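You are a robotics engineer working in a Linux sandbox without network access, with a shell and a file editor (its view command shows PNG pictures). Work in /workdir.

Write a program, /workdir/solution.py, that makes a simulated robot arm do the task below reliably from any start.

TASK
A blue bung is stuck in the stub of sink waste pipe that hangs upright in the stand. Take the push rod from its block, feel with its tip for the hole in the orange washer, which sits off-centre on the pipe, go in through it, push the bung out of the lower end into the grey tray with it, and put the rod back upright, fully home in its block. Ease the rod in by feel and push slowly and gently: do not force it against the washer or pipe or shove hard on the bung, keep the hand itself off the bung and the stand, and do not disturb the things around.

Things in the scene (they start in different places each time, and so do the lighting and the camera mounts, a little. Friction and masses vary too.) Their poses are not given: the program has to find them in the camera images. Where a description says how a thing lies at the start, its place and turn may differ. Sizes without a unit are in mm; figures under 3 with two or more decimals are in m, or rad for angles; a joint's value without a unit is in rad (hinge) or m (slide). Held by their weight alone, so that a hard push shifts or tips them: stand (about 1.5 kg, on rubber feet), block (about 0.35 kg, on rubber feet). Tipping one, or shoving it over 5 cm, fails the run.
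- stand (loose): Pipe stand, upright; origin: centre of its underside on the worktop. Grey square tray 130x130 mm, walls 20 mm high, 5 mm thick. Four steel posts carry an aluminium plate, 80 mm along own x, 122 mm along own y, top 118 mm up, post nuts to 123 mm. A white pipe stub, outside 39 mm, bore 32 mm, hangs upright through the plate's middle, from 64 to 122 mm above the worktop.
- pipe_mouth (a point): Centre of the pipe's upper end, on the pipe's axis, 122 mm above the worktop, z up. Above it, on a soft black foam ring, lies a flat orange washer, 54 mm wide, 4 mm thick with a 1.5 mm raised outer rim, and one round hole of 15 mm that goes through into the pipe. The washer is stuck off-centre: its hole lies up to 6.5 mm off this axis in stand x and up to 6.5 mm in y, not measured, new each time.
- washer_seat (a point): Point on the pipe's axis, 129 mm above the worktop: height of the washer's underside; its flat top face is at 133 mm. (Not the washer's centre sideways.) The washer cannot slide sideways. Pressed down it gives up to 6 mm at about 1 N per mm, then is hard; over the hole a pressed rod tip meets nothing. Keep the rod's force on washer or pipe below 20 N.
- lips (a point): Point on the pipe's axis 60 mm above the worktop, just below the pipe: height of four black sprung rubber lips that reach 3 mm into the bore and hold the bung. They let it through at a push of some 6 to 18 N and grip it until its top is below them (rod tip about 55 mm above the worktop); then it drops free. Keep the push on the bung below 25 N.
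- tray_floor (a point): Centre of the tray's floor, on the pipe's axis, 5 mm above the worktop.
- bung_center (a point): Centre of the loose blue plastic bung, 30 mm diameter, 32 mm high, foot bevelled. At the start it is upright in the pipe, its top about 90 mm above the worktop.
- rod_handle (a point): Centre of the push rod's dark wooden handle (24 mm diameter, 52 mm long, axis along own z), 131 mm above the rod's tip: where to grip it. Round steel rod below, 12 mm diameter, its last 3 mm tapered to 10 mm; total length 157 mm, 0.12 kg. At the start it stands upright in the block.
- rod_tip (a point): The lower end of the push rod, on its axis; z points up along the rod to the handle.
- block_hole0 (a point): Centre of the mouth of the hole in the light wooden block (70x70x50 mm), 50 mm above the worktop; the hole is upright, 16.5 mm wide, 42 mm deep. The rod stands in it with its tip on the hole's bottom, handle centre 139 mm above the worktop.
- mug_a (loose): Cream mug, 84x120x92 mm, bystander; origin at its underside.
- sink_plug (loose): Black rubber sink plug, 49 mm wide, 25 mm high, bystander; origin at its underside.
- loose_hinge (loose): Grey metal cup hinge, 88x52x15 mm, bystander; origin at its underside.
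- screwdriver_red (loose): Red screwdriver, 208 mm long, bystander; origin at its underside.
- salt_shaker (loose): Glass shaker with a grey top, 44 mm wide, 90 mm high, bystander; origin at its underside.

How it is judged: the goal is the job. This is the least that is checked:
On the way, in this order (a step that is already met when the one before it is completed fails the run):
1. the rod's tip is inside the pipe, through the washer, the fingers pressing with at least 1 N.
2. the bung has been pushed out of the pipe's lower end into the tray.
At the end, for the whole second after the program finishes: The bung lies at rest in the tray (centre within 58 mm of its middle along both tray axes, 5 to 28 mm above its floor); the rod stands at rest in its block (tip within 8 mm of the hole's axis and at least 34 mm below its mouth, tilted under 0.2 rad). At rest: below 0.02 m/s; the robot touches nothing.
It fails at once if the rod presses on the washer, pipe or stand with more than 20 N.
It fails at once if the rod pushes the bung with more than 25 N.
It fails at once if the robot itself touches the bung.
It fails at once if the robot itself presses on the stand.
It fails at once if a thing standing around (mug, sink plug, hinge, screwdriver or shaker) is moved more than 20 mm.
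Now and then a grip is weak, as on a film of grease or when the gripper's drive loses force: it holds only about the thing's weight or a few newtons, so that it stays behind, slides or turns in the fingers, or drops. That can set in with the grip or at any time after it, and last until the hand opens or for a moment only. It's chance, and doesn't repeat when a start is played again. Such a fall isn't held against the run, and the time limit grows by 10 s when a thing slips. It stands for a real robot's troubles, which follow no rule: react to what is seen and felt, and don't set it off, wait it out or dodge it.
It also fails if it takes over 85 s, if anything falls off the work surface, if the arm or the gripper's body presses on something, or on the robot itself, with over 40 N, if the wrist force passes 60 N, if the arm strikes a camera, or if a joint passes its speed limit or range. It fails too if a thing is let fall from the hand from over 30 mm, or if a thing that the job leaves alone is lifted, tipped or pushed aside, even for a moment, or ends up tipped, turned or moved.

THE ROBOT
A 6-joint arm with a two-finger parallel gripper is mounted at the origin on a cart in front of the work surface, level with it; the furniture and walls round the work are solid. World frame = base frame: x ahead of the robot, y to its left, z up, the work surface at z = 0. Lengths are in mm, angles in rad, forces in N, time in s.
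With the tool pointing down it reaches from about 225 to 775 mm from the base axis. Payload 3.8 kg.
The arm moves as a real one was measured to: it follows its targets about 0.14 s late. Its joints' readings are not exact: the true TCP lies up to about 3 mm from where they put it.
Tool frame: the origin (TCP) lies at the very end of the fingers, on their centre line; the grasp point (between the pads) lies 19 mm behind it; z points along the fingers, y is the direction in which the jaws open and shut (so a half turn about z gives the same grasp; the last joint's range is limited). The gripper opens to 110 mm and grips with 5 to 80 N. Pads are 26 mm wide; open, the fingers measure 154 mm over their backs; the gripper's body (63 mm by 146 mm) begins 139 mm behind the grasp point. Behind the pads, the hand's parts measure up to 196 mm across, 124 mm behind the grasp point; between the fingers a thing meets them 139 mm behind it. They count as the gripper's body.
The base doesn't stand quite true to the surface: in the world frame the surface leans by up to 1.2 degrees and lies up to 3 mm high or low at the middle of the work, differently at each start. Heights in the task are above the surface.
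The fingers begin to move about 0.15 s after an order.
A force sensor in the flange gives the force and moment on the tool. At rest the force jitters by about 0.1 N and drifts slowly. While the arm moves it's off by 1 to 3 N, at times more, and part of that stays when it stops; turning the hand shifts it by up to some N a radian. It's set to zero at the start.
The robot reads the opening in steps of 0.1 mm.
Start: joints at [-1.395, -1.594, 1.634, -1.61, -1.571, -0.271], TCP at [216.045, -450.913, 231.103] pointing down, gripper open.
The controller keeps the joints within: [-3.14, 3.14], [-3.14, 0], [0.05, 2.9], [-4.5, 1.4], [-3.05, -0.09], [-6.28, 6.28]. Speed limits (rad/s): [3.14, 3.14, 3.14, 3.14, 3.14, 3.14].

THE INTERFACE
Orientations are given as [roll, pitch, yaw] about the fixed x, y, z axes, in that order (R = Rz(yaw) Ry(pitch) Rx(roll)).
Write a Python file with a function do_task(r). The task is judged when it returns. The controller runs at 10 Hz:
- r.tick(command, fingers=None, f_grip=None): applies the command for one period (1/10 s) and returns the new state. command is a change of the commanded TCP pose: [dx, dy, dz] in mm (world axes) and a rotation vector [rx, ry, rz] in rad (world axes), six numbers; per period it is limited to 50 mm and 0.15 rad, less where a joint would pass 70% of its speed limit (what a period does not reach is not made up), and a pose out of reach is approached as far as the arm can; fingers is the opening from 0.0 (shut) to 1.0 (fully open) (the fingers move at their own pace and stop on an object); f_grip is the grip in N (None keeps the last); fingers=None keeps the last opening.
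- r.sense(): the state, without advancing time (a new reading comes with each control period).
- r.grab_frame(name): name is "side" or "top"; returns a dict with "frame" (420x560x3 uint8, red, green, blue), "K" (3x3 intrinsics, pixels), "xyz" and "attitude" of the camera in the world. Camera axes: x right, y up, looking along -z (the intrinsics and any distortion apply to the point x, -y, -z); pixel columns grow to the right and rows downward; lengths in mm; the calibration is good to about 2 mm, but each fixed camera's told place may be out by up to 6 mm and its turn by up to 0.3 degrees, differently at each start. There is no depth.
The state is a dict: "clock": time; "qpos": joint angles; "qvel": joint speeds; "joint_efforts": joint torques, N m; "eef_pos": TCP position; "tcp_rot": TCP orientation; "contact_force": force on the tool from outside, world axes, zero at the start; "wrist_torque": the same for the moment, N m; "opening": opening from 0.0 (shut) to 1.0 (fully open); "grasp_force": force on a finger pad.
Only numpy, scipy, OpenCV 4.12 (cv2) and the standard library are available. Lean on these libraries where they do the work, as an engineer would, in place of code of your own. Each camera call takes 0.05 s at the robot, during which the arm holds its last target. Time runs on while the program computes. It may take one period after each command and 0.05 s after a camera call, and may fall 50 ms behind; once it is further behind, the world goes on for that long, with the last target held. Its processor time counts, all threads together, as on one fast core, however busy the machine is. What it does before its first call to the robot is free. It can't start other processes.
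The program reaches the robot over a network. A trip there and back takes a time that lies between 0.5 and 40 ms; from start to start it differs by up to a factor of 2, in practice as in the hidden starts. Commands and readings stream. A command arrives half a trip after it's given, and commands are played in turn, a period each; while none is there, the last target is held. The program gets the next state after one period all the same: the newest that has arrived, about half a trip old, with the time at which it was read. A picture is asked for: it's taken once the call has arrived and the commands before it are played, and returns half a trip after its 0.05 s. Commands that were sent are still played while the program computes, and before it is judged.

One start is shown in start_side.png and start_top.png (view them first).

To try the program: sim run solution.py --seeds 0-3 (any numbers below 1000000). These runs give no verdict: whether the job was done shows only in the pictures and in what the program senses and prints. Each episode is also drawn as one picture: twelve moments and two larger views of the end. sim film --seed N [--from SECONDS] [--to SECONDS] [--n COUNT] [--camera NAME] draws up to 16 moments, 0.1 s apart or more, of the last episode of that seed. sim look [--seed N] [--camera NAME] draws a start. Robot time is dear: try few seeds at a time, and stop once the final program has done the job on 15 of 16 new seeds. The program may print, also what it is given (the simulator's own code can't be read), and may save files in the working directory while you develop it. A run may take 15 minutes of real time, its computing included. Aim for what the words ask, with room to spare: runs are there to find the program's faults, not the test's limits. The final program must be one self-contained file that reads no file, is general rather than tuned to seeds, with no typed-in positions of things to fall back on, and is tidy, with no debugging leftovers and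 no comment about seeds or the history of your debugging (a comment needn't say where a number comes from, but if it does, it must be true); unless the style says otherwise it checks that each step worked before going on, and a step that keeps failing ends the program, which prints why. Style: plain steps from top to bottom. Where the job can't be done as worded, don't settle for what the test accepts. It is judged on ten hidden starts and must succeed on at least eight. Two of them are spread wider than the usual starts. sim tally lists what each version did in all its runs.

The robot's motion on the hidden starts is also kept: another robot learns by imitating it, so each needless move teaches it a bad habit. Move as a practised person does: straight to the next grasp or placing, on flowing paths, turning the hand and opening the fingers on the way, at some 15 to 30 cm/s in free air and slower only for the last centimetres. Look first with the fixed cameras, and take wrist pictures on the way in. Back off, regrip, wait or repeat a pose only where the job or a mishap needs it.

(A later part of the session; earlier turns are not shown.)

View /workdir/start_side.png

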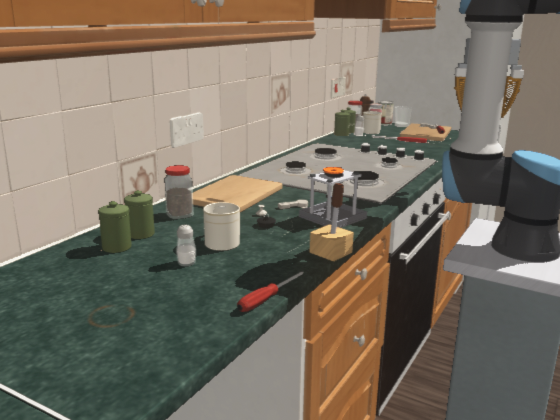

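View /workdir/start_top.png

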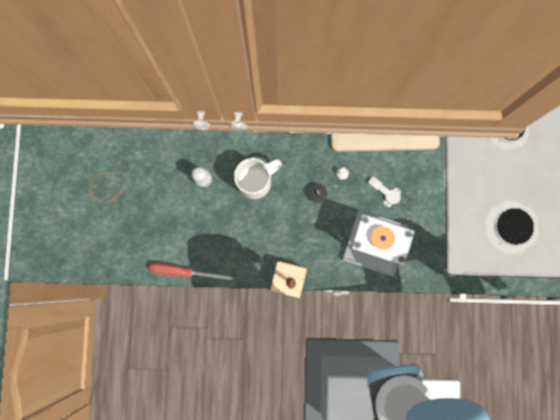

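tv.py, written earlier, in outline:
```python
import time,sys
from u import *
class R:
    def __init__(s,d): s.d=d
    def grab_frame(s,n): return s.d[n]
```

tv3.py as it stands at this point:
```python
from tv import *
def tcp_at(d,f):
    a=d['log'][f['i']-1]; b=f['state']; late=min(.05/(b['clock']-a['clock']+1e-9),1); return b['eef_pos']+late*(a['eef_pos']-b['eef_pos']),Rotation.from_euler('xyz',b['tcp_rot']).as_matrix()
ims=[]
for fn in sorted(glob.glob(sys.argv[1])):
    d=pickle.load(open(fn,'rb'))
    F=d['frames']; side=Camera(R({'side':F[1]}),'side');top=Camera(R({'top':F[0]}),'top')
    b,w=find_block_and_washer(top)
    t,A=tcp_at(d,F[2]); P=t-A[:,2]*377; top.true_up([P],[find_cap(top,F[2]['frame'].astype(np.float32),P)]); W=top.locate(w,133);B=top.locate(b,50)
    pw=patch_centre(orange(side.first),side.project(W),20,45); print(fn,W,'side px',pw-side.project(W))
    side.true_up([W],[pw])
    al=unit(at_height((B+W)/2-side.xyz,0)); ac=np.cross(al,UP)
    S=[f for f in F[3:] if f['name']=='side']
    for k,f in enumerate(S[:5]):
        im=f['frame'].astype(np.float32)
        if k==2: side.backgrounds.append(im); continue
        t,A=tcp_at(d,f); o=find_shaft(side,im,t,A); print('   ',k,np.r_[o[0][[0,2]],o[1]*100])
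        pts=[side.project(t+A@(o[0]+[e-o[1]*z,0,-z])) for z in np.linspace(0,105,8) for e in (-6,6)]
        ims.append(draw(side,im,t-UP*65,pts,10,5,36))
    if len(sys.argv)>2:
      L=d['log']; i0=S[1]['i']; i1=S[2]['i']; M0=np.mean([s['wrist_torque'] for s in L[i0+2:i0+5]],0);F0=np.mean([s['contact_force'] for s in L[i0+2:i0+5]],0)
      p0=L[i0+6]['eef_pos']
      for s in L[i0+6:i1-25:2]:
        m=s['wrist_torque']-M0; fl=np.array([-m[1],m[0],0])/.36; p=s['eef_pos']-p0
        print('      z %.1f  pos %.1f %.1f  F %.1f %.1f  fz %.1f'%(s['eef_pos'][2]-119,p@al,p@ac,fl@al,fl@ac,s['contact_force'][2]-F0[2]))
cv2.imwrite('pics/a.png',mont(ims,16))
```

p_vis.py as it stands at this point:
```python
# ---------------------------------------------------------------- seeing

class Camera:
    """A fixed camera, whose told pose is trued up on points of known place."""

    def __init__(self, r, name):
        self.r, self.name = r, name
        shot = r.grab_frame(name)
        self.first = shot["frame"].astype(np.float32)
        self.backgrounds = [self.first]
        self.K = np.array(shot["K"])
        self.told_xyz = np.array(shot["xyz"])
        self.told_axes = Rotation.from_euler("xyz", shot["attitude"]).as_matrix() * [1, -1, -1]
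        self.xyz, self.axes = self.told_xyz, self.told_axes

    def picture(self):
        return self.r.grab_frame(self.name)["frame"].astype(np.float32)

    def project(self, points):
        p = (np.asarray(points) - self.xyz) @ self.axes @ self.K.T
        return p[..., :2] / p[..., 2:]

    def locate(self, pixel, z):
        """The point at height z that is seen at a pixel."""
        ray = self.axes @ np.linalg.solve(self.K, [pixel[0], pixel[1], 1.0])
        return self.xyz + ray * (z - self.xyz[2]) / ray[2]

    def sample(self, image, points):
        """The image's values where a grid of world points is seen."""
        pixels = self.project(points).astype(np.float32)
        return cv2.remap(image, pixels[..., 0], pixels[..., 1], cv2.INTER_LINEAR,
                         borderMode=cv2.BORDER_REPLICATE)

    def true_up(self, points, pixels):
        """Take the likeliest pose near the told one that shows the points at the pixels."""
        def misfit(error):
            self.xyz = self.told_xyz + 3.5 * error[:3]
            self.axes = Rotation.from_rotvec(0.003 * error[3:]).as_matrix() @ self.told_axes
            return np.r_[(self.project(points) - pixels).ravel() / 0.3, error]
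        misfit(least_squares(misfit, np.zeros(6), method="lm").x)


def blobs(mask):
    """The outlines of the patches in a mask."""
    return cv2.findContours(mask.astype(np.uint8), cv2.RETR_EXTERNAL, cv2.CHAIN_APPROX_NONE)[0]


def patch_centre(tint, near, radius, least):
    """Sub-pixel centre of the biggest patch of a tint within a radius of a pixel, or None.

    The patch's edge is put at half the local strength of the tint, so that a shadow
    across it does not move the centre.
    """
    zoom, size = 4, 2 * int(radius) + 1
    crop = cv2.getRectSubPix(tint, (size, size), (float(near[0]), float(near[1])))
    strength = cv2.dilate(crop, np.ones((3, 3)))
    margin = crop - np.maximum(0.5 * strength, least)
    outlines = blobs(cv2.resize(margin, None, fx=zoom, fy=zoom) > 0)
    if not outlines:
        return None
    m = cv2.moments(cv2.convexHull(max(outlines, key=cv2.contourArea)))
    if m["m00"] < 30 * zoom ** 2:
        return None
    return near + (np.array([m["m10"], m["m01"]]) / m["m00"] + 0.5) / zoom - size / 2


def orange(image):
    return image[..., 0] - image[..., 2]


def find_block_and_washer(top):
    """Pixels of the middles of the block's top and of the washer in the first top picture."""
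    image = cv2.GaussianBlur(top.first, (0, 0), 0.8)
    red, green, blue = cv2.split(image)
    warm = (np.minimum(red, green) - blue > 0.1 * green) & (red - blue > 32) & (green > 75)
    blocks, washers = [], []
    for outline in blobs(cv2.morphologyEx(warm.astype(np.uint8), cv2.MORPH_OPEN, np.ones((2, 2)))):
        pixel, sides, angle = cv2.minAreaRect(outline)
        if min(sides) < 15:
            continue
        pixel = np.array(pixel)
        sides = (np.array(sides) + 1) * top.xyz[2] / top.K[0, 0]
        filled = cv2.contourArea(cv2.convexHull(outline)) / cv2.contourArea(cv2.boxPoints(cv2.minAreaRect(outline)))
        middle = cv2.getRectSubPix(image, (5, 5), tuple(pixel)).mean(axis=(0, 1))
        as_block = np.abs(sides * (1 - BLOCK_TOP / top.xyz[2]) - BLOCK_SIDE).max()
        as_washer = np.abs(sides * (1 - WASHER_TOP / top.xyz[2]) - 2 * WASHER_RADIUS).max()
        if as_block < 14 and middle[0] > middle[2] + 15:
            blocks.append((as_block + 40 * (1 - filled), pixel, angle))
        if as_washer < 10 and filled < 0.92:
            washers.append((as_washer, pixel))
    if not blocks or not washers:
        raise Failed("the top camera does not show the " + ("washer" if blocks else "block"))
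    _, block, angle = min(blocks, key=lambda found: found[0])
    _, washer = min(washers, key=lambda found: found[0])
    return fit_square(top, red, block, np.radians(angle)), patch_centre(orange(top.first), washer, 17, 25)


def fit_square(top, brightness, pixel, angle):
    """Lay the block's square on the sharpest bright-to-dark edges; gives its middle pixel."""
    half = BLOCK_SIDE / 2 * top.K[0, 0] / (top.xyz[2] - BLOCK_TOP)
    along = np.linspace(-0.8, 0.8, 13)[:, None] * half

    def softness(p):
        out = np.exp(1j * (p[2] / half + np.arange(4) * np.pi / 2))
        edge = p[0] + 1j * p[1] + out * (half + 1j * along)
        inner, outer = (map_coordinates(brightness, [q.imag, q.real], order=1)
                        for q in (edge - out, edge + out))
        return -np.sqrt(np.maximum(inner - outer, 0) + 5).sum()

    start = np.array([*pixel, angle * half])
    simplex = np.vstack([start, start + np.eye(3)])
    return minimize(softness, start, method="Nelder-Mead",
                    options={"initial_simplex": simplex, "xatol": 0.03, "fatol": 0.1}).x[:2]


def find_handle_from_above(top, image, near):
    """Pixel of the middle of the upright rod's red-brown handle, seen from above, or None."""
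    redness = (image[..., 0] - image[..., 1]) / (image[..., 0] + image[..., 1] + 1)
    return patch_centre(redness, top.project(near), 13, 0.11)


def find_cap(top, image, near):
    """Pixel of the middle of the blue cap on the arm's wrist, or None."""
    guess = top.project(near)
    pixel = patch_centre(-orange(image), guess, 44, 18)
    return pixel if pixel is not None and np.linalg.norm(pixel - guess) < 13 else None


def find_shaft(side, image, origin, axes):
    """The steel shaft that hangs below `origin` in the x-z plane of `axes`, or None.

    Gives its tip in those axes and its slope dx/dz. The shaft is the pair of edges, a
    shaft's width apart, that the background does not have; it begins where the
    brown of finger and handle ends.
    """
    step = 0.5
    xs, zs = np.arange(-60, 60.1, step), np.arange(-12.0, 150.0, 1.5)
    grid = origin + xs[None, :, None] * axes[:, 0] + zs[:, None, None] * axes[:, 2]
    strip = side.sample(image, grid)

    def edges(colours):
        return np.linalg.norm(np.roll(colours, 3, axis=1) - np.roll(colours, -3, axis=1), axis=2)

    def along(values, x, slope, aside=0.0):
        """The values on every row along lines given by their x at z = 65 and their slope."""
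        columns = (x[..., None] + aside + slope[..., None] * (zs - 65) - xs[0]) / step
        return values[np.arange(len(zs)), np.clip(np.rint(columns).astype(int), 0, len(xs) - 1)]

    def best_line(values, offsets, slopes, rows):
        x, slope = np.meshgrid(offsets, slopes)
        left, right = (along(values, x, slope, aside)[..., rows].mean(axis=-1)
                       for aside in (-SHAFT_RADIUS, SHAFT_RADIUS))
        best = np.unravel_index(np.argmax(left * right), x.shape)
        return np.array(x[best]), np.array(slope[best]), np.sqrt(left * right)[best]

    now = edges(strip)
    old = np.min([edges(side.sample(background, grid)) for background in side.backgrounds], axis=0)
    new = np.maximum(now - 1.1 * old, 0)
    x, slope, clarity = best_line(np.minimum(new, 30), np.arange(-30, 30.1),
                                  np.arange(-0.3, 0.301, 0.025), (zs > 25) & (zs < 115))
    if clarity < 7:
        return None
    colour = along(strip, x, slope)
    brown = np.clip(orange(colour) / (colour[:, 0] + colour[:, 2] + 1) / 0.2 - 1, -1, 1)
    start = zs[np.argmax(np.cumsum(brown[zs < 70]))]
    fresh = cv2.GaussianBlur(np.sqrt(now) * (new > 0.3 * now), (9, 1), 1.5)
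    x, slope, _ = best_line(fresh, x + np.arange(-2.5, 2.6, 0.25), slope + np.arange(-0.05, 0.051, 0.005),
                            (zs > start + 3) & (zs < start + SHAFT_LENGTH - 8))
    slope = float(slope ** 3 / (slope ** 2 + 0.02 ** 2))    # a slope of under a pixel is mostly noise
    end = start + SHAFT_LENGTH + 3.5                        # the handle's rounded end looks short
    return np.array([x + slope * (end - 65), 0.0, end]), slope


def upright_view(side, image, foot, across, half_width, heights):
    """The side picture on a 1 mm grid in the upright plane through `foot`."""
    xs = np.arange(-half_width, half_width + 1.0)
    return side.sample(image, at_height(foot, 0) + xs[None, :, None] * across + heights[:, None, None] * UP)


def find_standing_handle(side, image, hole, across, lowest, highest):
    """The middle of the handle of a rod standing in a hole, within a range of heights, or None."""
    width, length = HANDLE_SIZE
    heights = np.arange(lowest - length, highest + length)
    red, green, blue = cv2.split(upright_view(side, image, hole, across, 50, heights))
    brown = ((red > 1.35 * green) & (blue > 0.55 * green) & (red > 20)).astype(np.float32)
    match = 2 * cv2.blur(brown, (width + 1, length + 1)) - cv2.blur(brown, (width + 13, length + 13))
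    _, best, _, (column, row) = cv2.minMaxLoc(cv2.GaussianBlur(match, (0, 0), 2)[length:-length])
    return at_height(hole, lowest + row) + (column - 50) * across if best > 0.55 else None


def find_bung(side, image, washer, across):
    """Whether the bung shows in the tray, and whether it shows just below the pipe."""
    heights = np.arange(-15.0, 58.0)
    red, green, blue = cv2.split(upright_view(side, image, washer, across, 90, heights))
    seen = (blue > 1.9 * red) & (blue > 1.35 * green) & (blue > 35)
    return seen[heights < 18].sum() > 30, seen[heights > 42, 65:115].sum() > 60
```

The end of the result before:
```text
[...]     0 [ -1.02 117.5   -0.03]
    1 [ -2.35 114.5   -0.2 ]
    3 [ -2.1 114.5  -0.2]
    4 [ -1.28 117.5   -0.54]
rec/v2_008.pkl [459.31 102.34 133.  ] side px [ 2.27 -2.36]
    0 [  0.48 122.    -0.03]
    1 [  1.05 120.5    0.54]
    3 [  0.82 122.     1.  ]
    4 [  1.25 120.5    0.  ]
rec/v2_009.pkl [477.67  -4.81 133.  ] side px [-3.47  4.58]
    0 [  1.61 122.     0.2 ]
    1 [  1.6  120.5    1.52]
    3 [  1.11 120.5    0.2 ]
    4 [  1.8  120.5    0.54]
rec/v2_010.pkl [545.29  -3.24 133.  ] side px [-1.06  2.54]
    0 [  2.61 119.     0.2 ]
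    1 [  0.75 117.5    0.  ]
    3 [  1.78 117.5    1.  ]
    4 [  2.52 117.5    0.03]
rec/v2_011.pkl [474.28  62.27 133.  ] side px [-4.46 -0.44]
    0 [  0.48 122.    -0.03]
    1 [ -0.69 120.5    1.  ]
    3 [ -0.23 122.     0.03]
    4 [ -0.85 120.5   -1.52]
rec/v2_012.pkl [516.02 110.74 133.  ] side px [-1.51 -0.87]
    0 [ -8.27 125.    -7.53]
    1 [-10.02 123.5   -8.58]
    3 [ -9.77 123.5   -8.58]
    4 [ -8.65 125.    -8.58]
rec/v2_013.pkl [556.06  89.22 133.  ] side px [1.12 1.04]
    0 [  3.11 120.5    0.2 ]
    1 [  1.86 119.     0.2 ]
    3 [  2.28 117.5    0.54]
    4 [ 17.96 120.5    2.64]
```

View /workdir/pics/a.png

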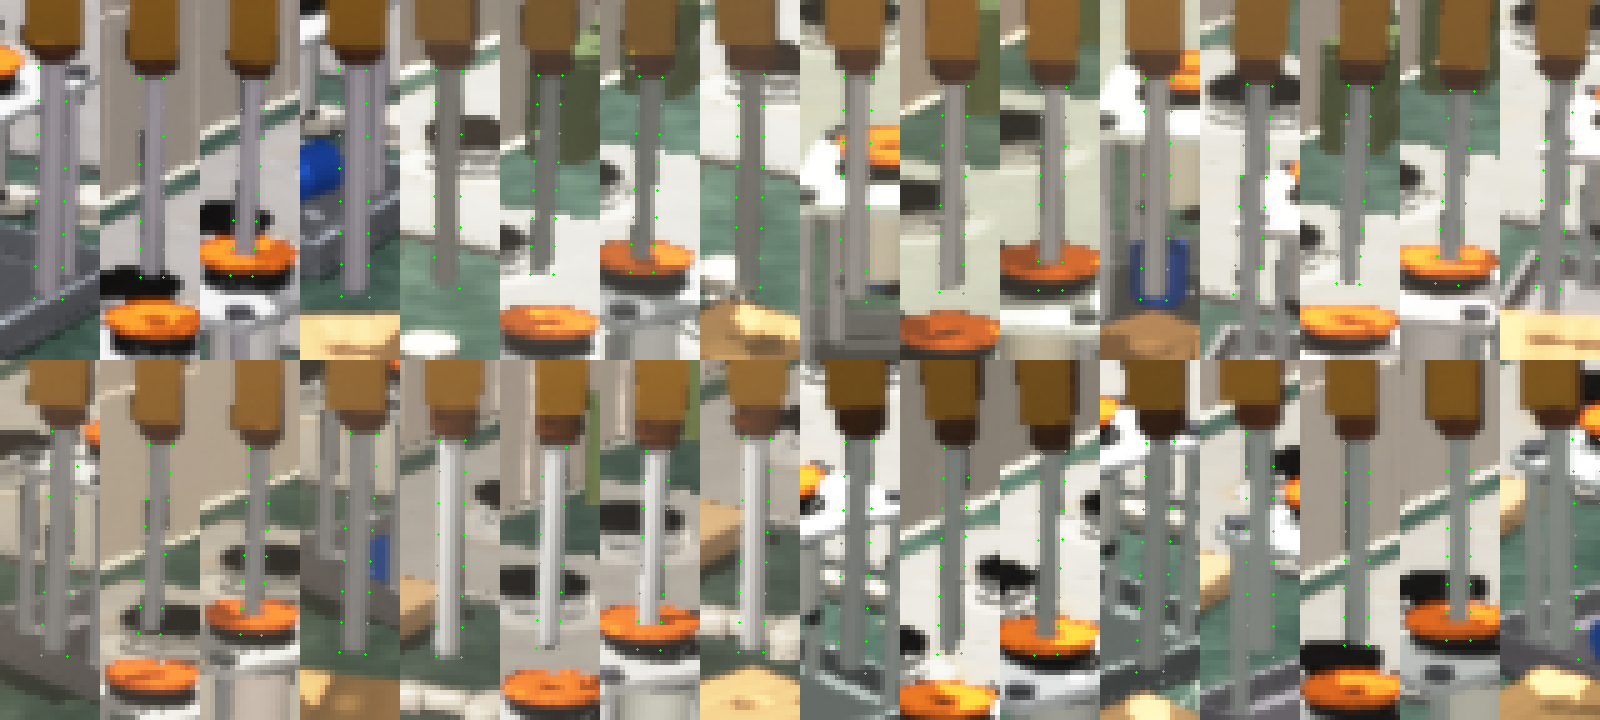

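```bash
cd /workdir; cat > tv4.py <<'E'
from tv import *
exec(open('tv3.py').read().split('ims=[]')[0])
ims=[]
for fn in ['rec/v2_006.pkl','rec/v2_012.pkl','rec/v2_013.pkl','rec/v2_010.pkl']:
    d=pickle.load(open(fn,'rb'))
    F=d['frames']; side=Camera(R({'side':F[1]}),'side');top=Camera(R({'top':F[0]}),'top')
    b,w=find_block_and_washer(top)
    t,A=tcp_at(d,F[2]); P=t-A[:,2]*377; top.true_up([P],[find_cap(top,F[2]['frame'].astype(np.float32),P)]); W=top.locate(w,133);B=top.locate(b,50)
    pw=patch_centre(orange(side.first),side.project(W),20,45); side.true_up([W],[pw])
    print(pw-side.project(W))
    ims.append(draw(top,top.first,W,[w],16,10))
    for f in [F[1]]+F[4:7]:
        t,A=tcp_at(d,f); print(t+A[:,2]*119-W)
        ims.append(draw(side,f['frame'],W,[pw,side.project(W+[0,0,30])],16,10))
cv2.imwrite('pics/a.png',mont(ims,5))
E
python3 tv4.py
```

View /workdir/pics/a.png

```text
[ 0.01 -0.01]
[-341.02 -542.5   -20.81]
[-2.63  4.98 22.75]
[ -0.19  -5.19 -80.04]
[ -0.02  -5.21 -13.57]
[-0.03 -0.02]
[-300.33 -563.11  -20.83]
[-10.5    1.26  29.6 ]
[ -5.56   0.03 -72.78]
[-5.39  0.02 -6.2 ]
[0.02 0.02]
[-340.35 -541.    -20.82]
[ 1.06  6.47 22.5 ]
[  2.2    7.17 -80.42]
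[  2.43   7.19 -13.92]
[-0.02  0.05]
[-329.69 -449.22  -20.82]
[ 0.29  6.53 22.77]
[  1.68  -0.96 -79.23]
[  1.93  -1.17 -13.9 ]
```

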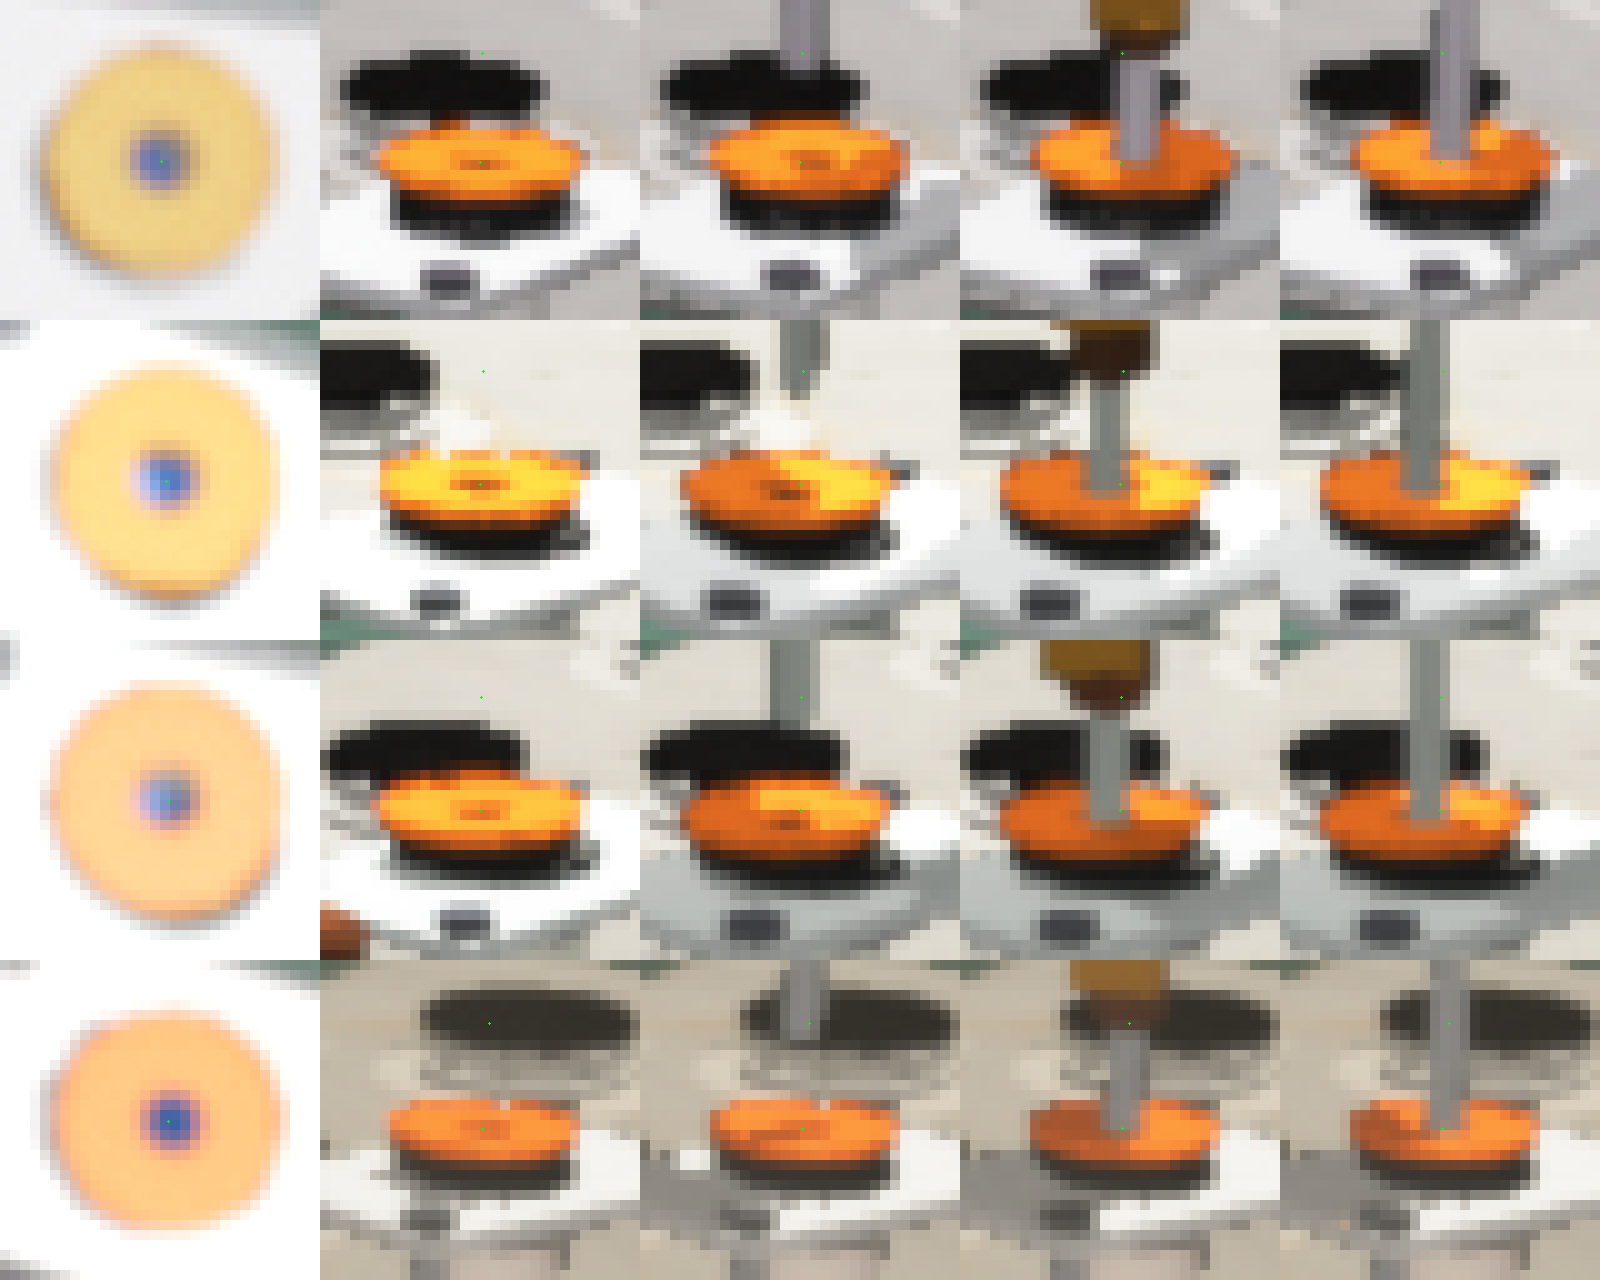

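```bash
cd /workdir; cat > tv5.py <<'E'
from tv import *
for fn in sorted(glob.glob('rec/[ev]*.pkl')):
    d=pickle.load(open(fn,'rb'))
    F=d['frames']; side=Camera(R({'side':F[1]}),'side');top=Camera(R({'top':F[0]}),'top')
    b,w=find_block_and_washer(top); W=top.locate(w,133)
    pw=patch_centre(orange(side.first),side.project(W),20,45)
    out=[]
    for f in F[2:]:
        im=f['frame'].astype(np.float32)
        p=patch_centre(orange(im),pw,15,60) if f['name']=='side' else patch_centre(orange(im),w,17,25)
        if p is not None: out.append('%s%.1f:%s'%(f['name'][0],f['state']['clock'],(p-(pw if f['name']=='side' else w)).round(1)))
    print(fn[4:-4],W[:2].round(),' '.join(out[:6]))
E
python3 tv5.py; sim film --seed 13 --from 0 --to 7.5 --n 12 --camera top
```

```text
e1_000 [472.  66.] t4.0:[ 0.5 -1.2] s4.0:[-0.  -0.1] t5.6:[-0.1 -0.1] s5.6:[-0.1 -0.1] t7.8:[-0.1 -0.1] s7.8:[-0.  -0.1]
e1_001 [505. 159.] t4.0:[0. 0.] s4.0:[-4.4 -4.2] t5.6:[-0. -0.] s5.6:[-5.4  3. ] t7.8:[-0.  0.] s7.8:[-5.6  2. ]
e1_002 [486.  -1.] t4.0:[ 0. -0.] s4.0:[-0.1 -0. ] t5.6:[ 0. -0.] s5.6:[-0.1 -0. ] t7.8:[ 0. -0.] s7.8:[-0. -0.]
v1_000 [472.  66.] t4.0:[ 0.2 -0.5] s6.1:[-0.  -0.1] s8.0:[-0. -0.] s15.7:[ 0.1 -0. ]
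v1_001 [505. 159.] t4.2:[0. 0.] s6.3:[0. 0.] s7.9:[-0.  0.] s15.6:[0.  0.3] s18.7:[ 3.6 -3.2] s24.5:[-4.7 -4.1]
v1_002 [486.  -1.] t4.1:[ 0. -0.] s6.2:[-0.1 -0. ] s8.4:[-0. -0.] s16.1:[-0.1  0.2]
v1_003 [474.  74.] t3.7:[ 0.1 -0. ] s5.8:[0.1 0.1] s7.3:[-0.   0.3] s15.0:[-0.   0.4] s18.0:[ 3.  -9.7] s23.7:[ 1.6 -0.7]
v2_006 [556.  88.] t4.0:[-0. -0.] s6.0:[ 0.4 -0.3] s7.7:[ 0.8 -0.5] s16.8:[ 1.3 -0.6] s17.7:[ 1.3 -0.6] s19.7:[ 6.7 -1.3]
v2_007 [467.  11.] s5.8:[ 0.  -0.1] s7.3:[ 0.1 -0. ] s14.1:[0.1 0. ] s15.0:[ 0.1 -0. ] s16.8:[ 0.  -0.1] s22.1:[-0.2  0. ]
v2_008 [457. 100.] t3.8:[0. 0.] s5.8:[2.3 0.1] s7.1:[0.  0.2] s14.0:[-0.   0.3] s14.9:[0.1 0.3] s16.5:[-2.1 -5.3]
v2_009 [484.  -0.] t3.4:[ 0. -0.] s5.4:[ 0.  -0.1] s6.6:[-0.1 -0.1] s13.4:[-0.1 -0. ] s14.3:[-0.1 -0.1] s15.8:[ 0.  -0.1]
v2_010 [544.  -2.] t3.9:[0.2 0. ] s5.9:[-0.1 -0. ] s7.7:[0.1 0. ] s14.5:[0.  0.2] s15.4:[-0.1  0.1] s17.5:[-6.1 -2.1]
v2_011 [467.  63.] s5.9:[-0.2  0.1] s7.3:[-0.4  0.1] s14.1:[-0.5  0.2] s15.0:[-0.5  0.1] s16.7:[-0.5  0.1] s22.0:[-2.1  0.3]
v2_012 [513. 115.] t3.9:[-0.2 -0.2] s6.5:[-0.9  0.2] s8.0:[-1.2  0.4] s18.5:[-1.6  0.5] s19.4:[-1.6  0.4] s21.2:[-2.   0.5]
v2_013 [557.  91.] t3.9:[-0.8 -0.2] s5.9:[-1.1  0.6] s7.3:[-1.4  0.8] s18.0:[-1.8  1.1] s18.9:[-1.8  1.1] s20.6:[-2.   0.8]
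picture: /workdir/pics/part_0_13.png
```

```bash
cd /workdir; cat > tv6.py <<'E'
from tv import *
ims=[]
for fn in ['rec/v2_006.pkl','rec/v2_012.pkl','rec/v2_013.pkl']:
    F=pickle.load(open(fn,'rb'))['frames']
    for k in (3,5):
        a=F[1]['frame'].astype(np.float32).mean(2); b=F[k]['frame'].astype(np.float32).mean(2); b*=np.median(a/(b+1))
        ims.append(cv2.resize(np.clip(128+2*(b-a),0,255).astype(np.uint8)[130:290,190:410],None,fx=3.5,fy=3.5))
cv2.imwrite('pics/a.png',mont(ims,2))
E
python3 tv6.py
```

View /workdir/pics/a.png

View /workdir/pics/part_0_13.png

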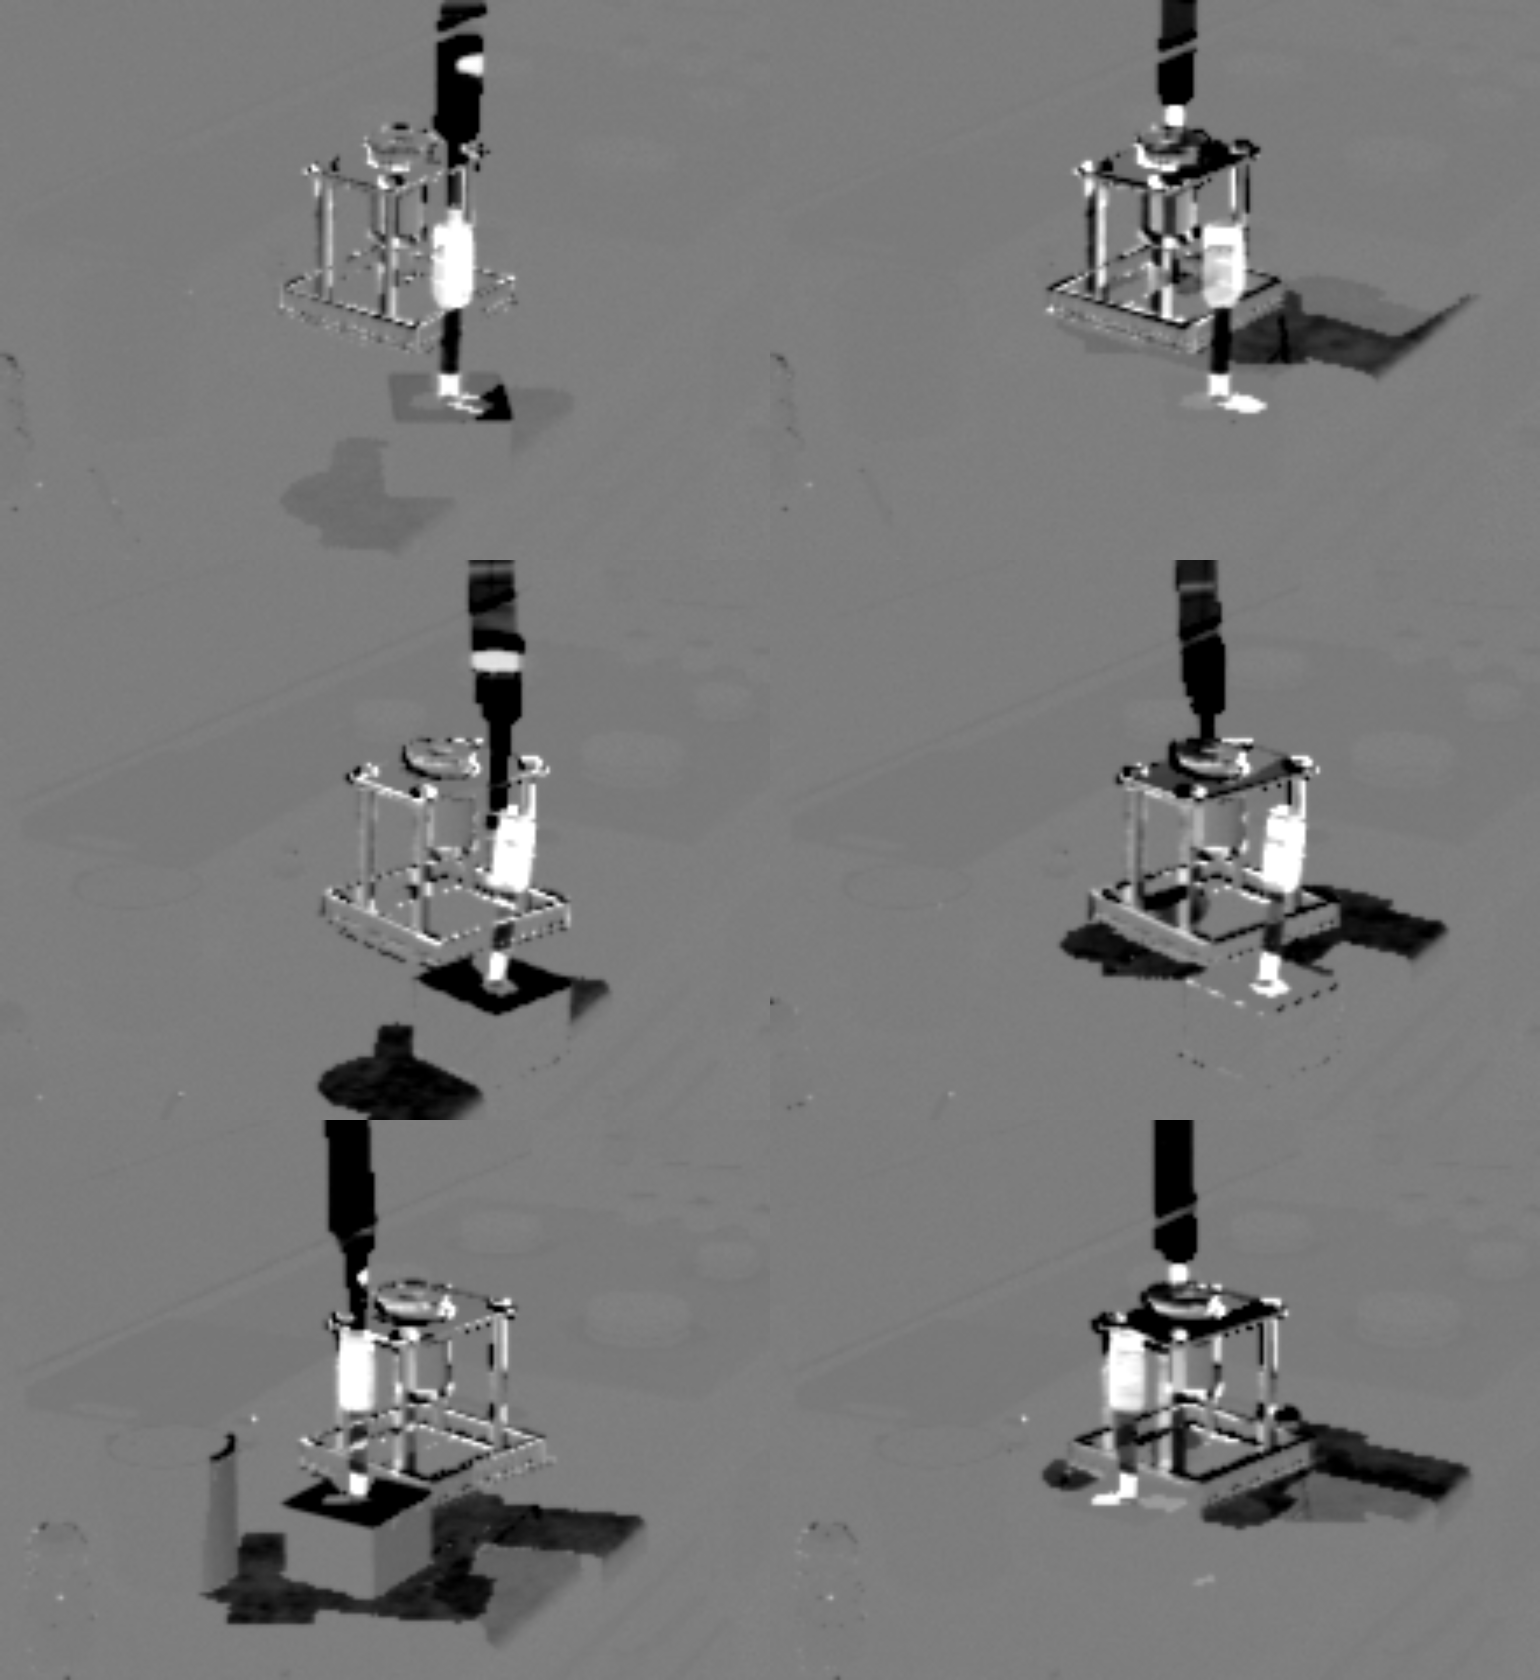

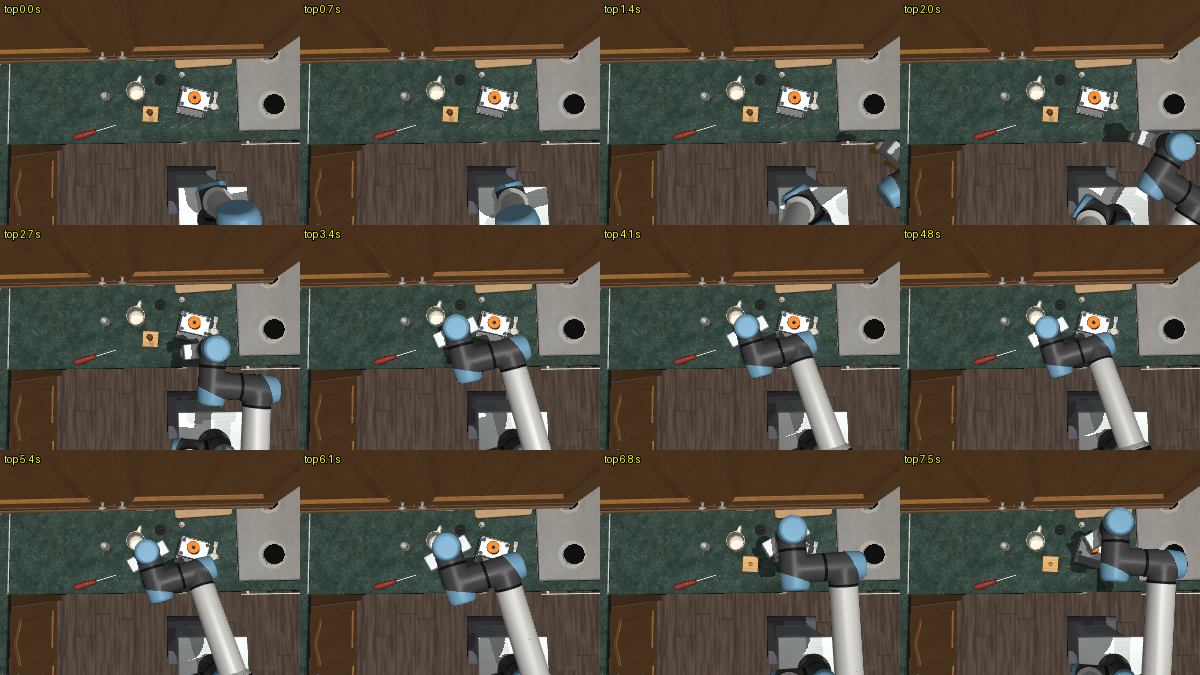

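```bash
cd /workdir; python3 - <<'E'
s=open('p_vis.py').read()
s=s.replace('''        self.backgrounds = [self.first]\n''','')
a=s.index('def find_shaft'); b=s.index('def upright_view')
s=s[:a]+'''def find_shaft(side, image, background, tcp, axes, last_tip, last_slope):
    """The rod's tip in the tool frame and the slope dx/dz of its shaft, or None.

    The shaft is the pair of edges, a shaft's width apart, that the background does not
    have and that leads up between the fingers. It begins where the brown of finger and
    handle ends. In case of doubt it lies as it last did.
    """
    step, middle = 0.5, 65.0
    xs, zs = np.arange(-60, 60.1, step), np.arange(-12.0, 150.0, 1.5)
    grid = tcp + xs[None, :, None] * axes[:, 0] + zs[:, None, None] * axes[:, 2]
    strip = side.sample(image, grid)

    def edges(colours):
        return np.linalg.norm(np.roll(colours, 3, axis=1) - np.roll(colours, -3, axis=1), axis=2)

    def along(values, x, slope):
        """The values on every row along lines, each given by its slope and its x in the middle."""
        columns = (x[..., None] + slope[..., None] * (zs - middle) - xs[0]) / step
        return values[np.arange(len(zs)), np.clip(np.rint(columns).astype(int), 0, len(xs) - 1)]

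    def strength(values, x, slope, rows):
        left, right = (along(values, x + aside, slope)[..., rows].mean(axis=-1)
                       for aside in (-SHAFT_RADIUS, SHAFT_RADIUS))
        return np.sqrt(left * right)

    now = edges(strip)
    new = np.maximum(now - 1.1 * edges(side.sample(background, grid)), 0)
    x, slope = (a.ravel() for a in np.meshgrid(np.arange(-30, 30.1), np.arange(-0.3, 0.301, 0.025)))
    clarity = strength(np.minimum(new, 30), x, slope, (zs > 25) & (zs < 115))
    last_x = last_tip[0] + last_slope * (middle - last_tip[2])
    as_last = np.exp(-((x - last_x) / 4) ** 2 - ((slope - last_slope) / 0.06) ** 2)
    best = np.argmax(clarity * (1 + as_last) * (np.abs(x - slope * (middle + 10)) < 13))
    if clarity[best] < 7:
        return None

    colour = along(strip, x[best], slope[best])
    brown = np.clip(orange(colour) / (colour[:, 0] + colour[:, 2] + 1) / 0.2 - 1, -1, 1)
    start = zs[np.argmax(np.cumsum(brown[zs < 70]))]
    end = start + SHAFT_LENGTH + 3.5                        # the handle's rounded end looks short

    fresh = cv2.GaussianBlur(np.sqrt(now) * (new > 0.3 * now), (9, 1), 1.5)
    x, slope = (a.ravel() for a in np.meshgrid(x[best] + np.arange(-2.5, 2.6, 0.25),
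                                               slope[best] + np.arange(-0.05, 0.051, 0.005)))
    best = np.argmax(strength(fresh, x, slope, (zs > start + 3) & (zs < end - 12)))
    slope = slope[best] ** 3 / (slope[best] ** 2 + 0.02 ** 2)   # under a pixel it is mostly noise
    return np.array([x[best] + slope * (end - middle), 0.0, end]), slope


'''+s[b:]
open('p_vis.py','w').write(s)
E
cat > tv3.py <<'E'
from tv import *
def tcp_at(d,f):
    a=d['log'][f['i']-1]; b=f['state']; late=min(.05/(b['clock']-a['clock']+1e-9),1); return b['eef_pos']+late*(a['eef_pos']-b['eef_pos']),Rotation.from_euler('xyz',b['tcp_rot']).as_matrix()
ims=[]
for fn in sorted(glob.glob(sys.argv[1])):
    d=pickle.load(open(fn,'rb'))
    F=d['frames']; side=Camera(R({'side':F[1]}),'side');top=Camera(R({'top':F[0]}),'top')
    b,w=find_block_and_washer(top)
    t,A=tcp_at(d,F[2]); P=t-A[:,2]*377; top.true_up([P],[find_cap(top,F[2]['frame'].astype(np.float32),P)]); W=top.locate(w,133);B=top.locate(b,50)
    pw=patch_centre(orange(side.first),side.project(W),20,45)
    side.true_up([W],[pw])
    al=unit(at_height((B+W)/2-side.xyz,0)); ac=np.cross(al,UP)
    S=[f for f in F[3:] if f['name']=='side']; last=(np.array([0,0,119.]),0); out=[]
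    for k,f in enumerate(S[:5]):
        im=f['frame'].astype(np.float32)
        if k==2: bg=im; continue
        t,A=tcp_at(d,f); last=o=find_shaft(side,im,bg if k==4 else side.first,t,A,*last); out.append(np.r_[o[0][[0,2]],o[1]*100])
        if o is None: break
    print(fn[4:-4],*out)
    im=S[1]['frame'].astype(np.float32); o=[]
    def chroma(im): return 255*(im[...,0]-im[...,2])/(im[...,0]+im[...,2]+20)
    for tint,least in ((orange,45),(orange,30),(chroma,50),(chroma,80),(lambda i:np.minimum(orange(i),120),30),(lambda i:np.minimum(orange(i),90),30)):
        p0=patch_centre(tint(side.first),pw,19,least);p1=patch_centre(tint(im),pw,19,least); dd=side.locate(p1,133)-side.locate(p0,133); o.append(np.array([dd@al,dd@ac]).round(1))
    print('      ',*o)
E
python3 tv3.py 'rec/v2*';python3 tv3.py 'rec/v1_00[13]*' 2>&1 | head
```

```text
v2_006 [  0.82 119.     1.52] [  0.35 116.     2.64] [ -1.55 117.5   -1.52] [  0.71 119.    -0.54]
       [3.5 2.1] [3.5 2.1] [4.8 1.9] [4.6 2. ] [3.9 2. ] [4.3 2.2]
v2_007 [ -1.02 117.5   -0.03] [ -2.35 114.5   -0.2 ] [ -2.1 114.5  -0.2] [ -0.77 117.5   -0.03]
       [-0.7  0.3] [-0.7  0.3] [-0.6  0.4] [-0.3  0.7] [0.4 0.6] [-0.4  0.4]
v2_008 [  0.48 122.    -0.03] [  1.05 120.5    0.54] [  0.82 122.     1.  ] [  1.27 120.5    0.03]
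       [-1.2 -0.2] [-0.9 -0.4] [-1.   0.2] [-0.7  0.6] [-0.9  0.3] [-0.5  0.4]
v2_009 [  1.61 122.     0.2 ] [  1.6  120.5    1.52] [  1.11 120.5    0.2 ] [  2.31 120.5    1.  ]
       [ 0.  -0.2] [ 0.  -0.2] [ 0.  -0.1] [ 0.1 -0. ] [-0. -0.] [-0.1 -0.1]
v2_010 [  2.61 119.     0.2 ] [  0.75 117.5    0.  ] [  1.36 117.5    0.2 ] [  2.52 117.5    0.03]
       [-0.   0.3] [-0.   0.3] [-0.   0.2] [0.  0.2] [-0.1  0.7] [-0.3  0.9]
v2_011 [  0.48 122.    -0.03] [ -0.69 120.5    1.  ] [ -0.23 122.     0.03] [ -0.85 120.5   -1.52]
       [-0.8 -1. ] [-0.8 -1. ] [-1.  -1.1] [-0.9 -1.1] [-0.9 -1.2] [-1.1 -1.2]
v2_012 [ -5.59 125.    -4.31] [-10.02 123.5   -8.58] [ -9.77 123.5   -8.58] [ -8.33 125.    -8.05]
       [-4.3 -2.9] [-4.3 -2.9] [-3.8 -3.1] [-3.9 -3.2] [-3.1 -3.2] [-3.3 -3.2]
v2_013 [  3.11 120.5    0.2 ] [  1.86 119.     0.2 ] [  2.27 117.5    0.03] [  6.68 117.5    3.2 ]
       [-6.4 -3.8] [-6.4 -3.8] [-6.  -3.5] [-6.  -3.5] [-6.4 -3.7] [-6.4 -3.8]
v1_001 [  1.81 122.     0.54] [  0.11 122.     0.2 ] [  0.48 122.    -0.03] [  0.27 177.5   -3.76]
       [-0.2 -0.1] [-0.2 -0.1] [-0.1 -0.1] [-0. -0.] [0.2 0.7] [33.7 10.5]
v1_003 [ -1.37 123.5   -0.2 ] [ -2.87 122.    -1.52] [ -1.52 123.5   -0.03] [ -1.89 177.5    0.54]
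       [-1.4 -0.2] [-1.8 -0.2] [-1.3 -0.2] [-1.3 -0.3] [-1.9 -0. ] [-2.8 -0.1]
```

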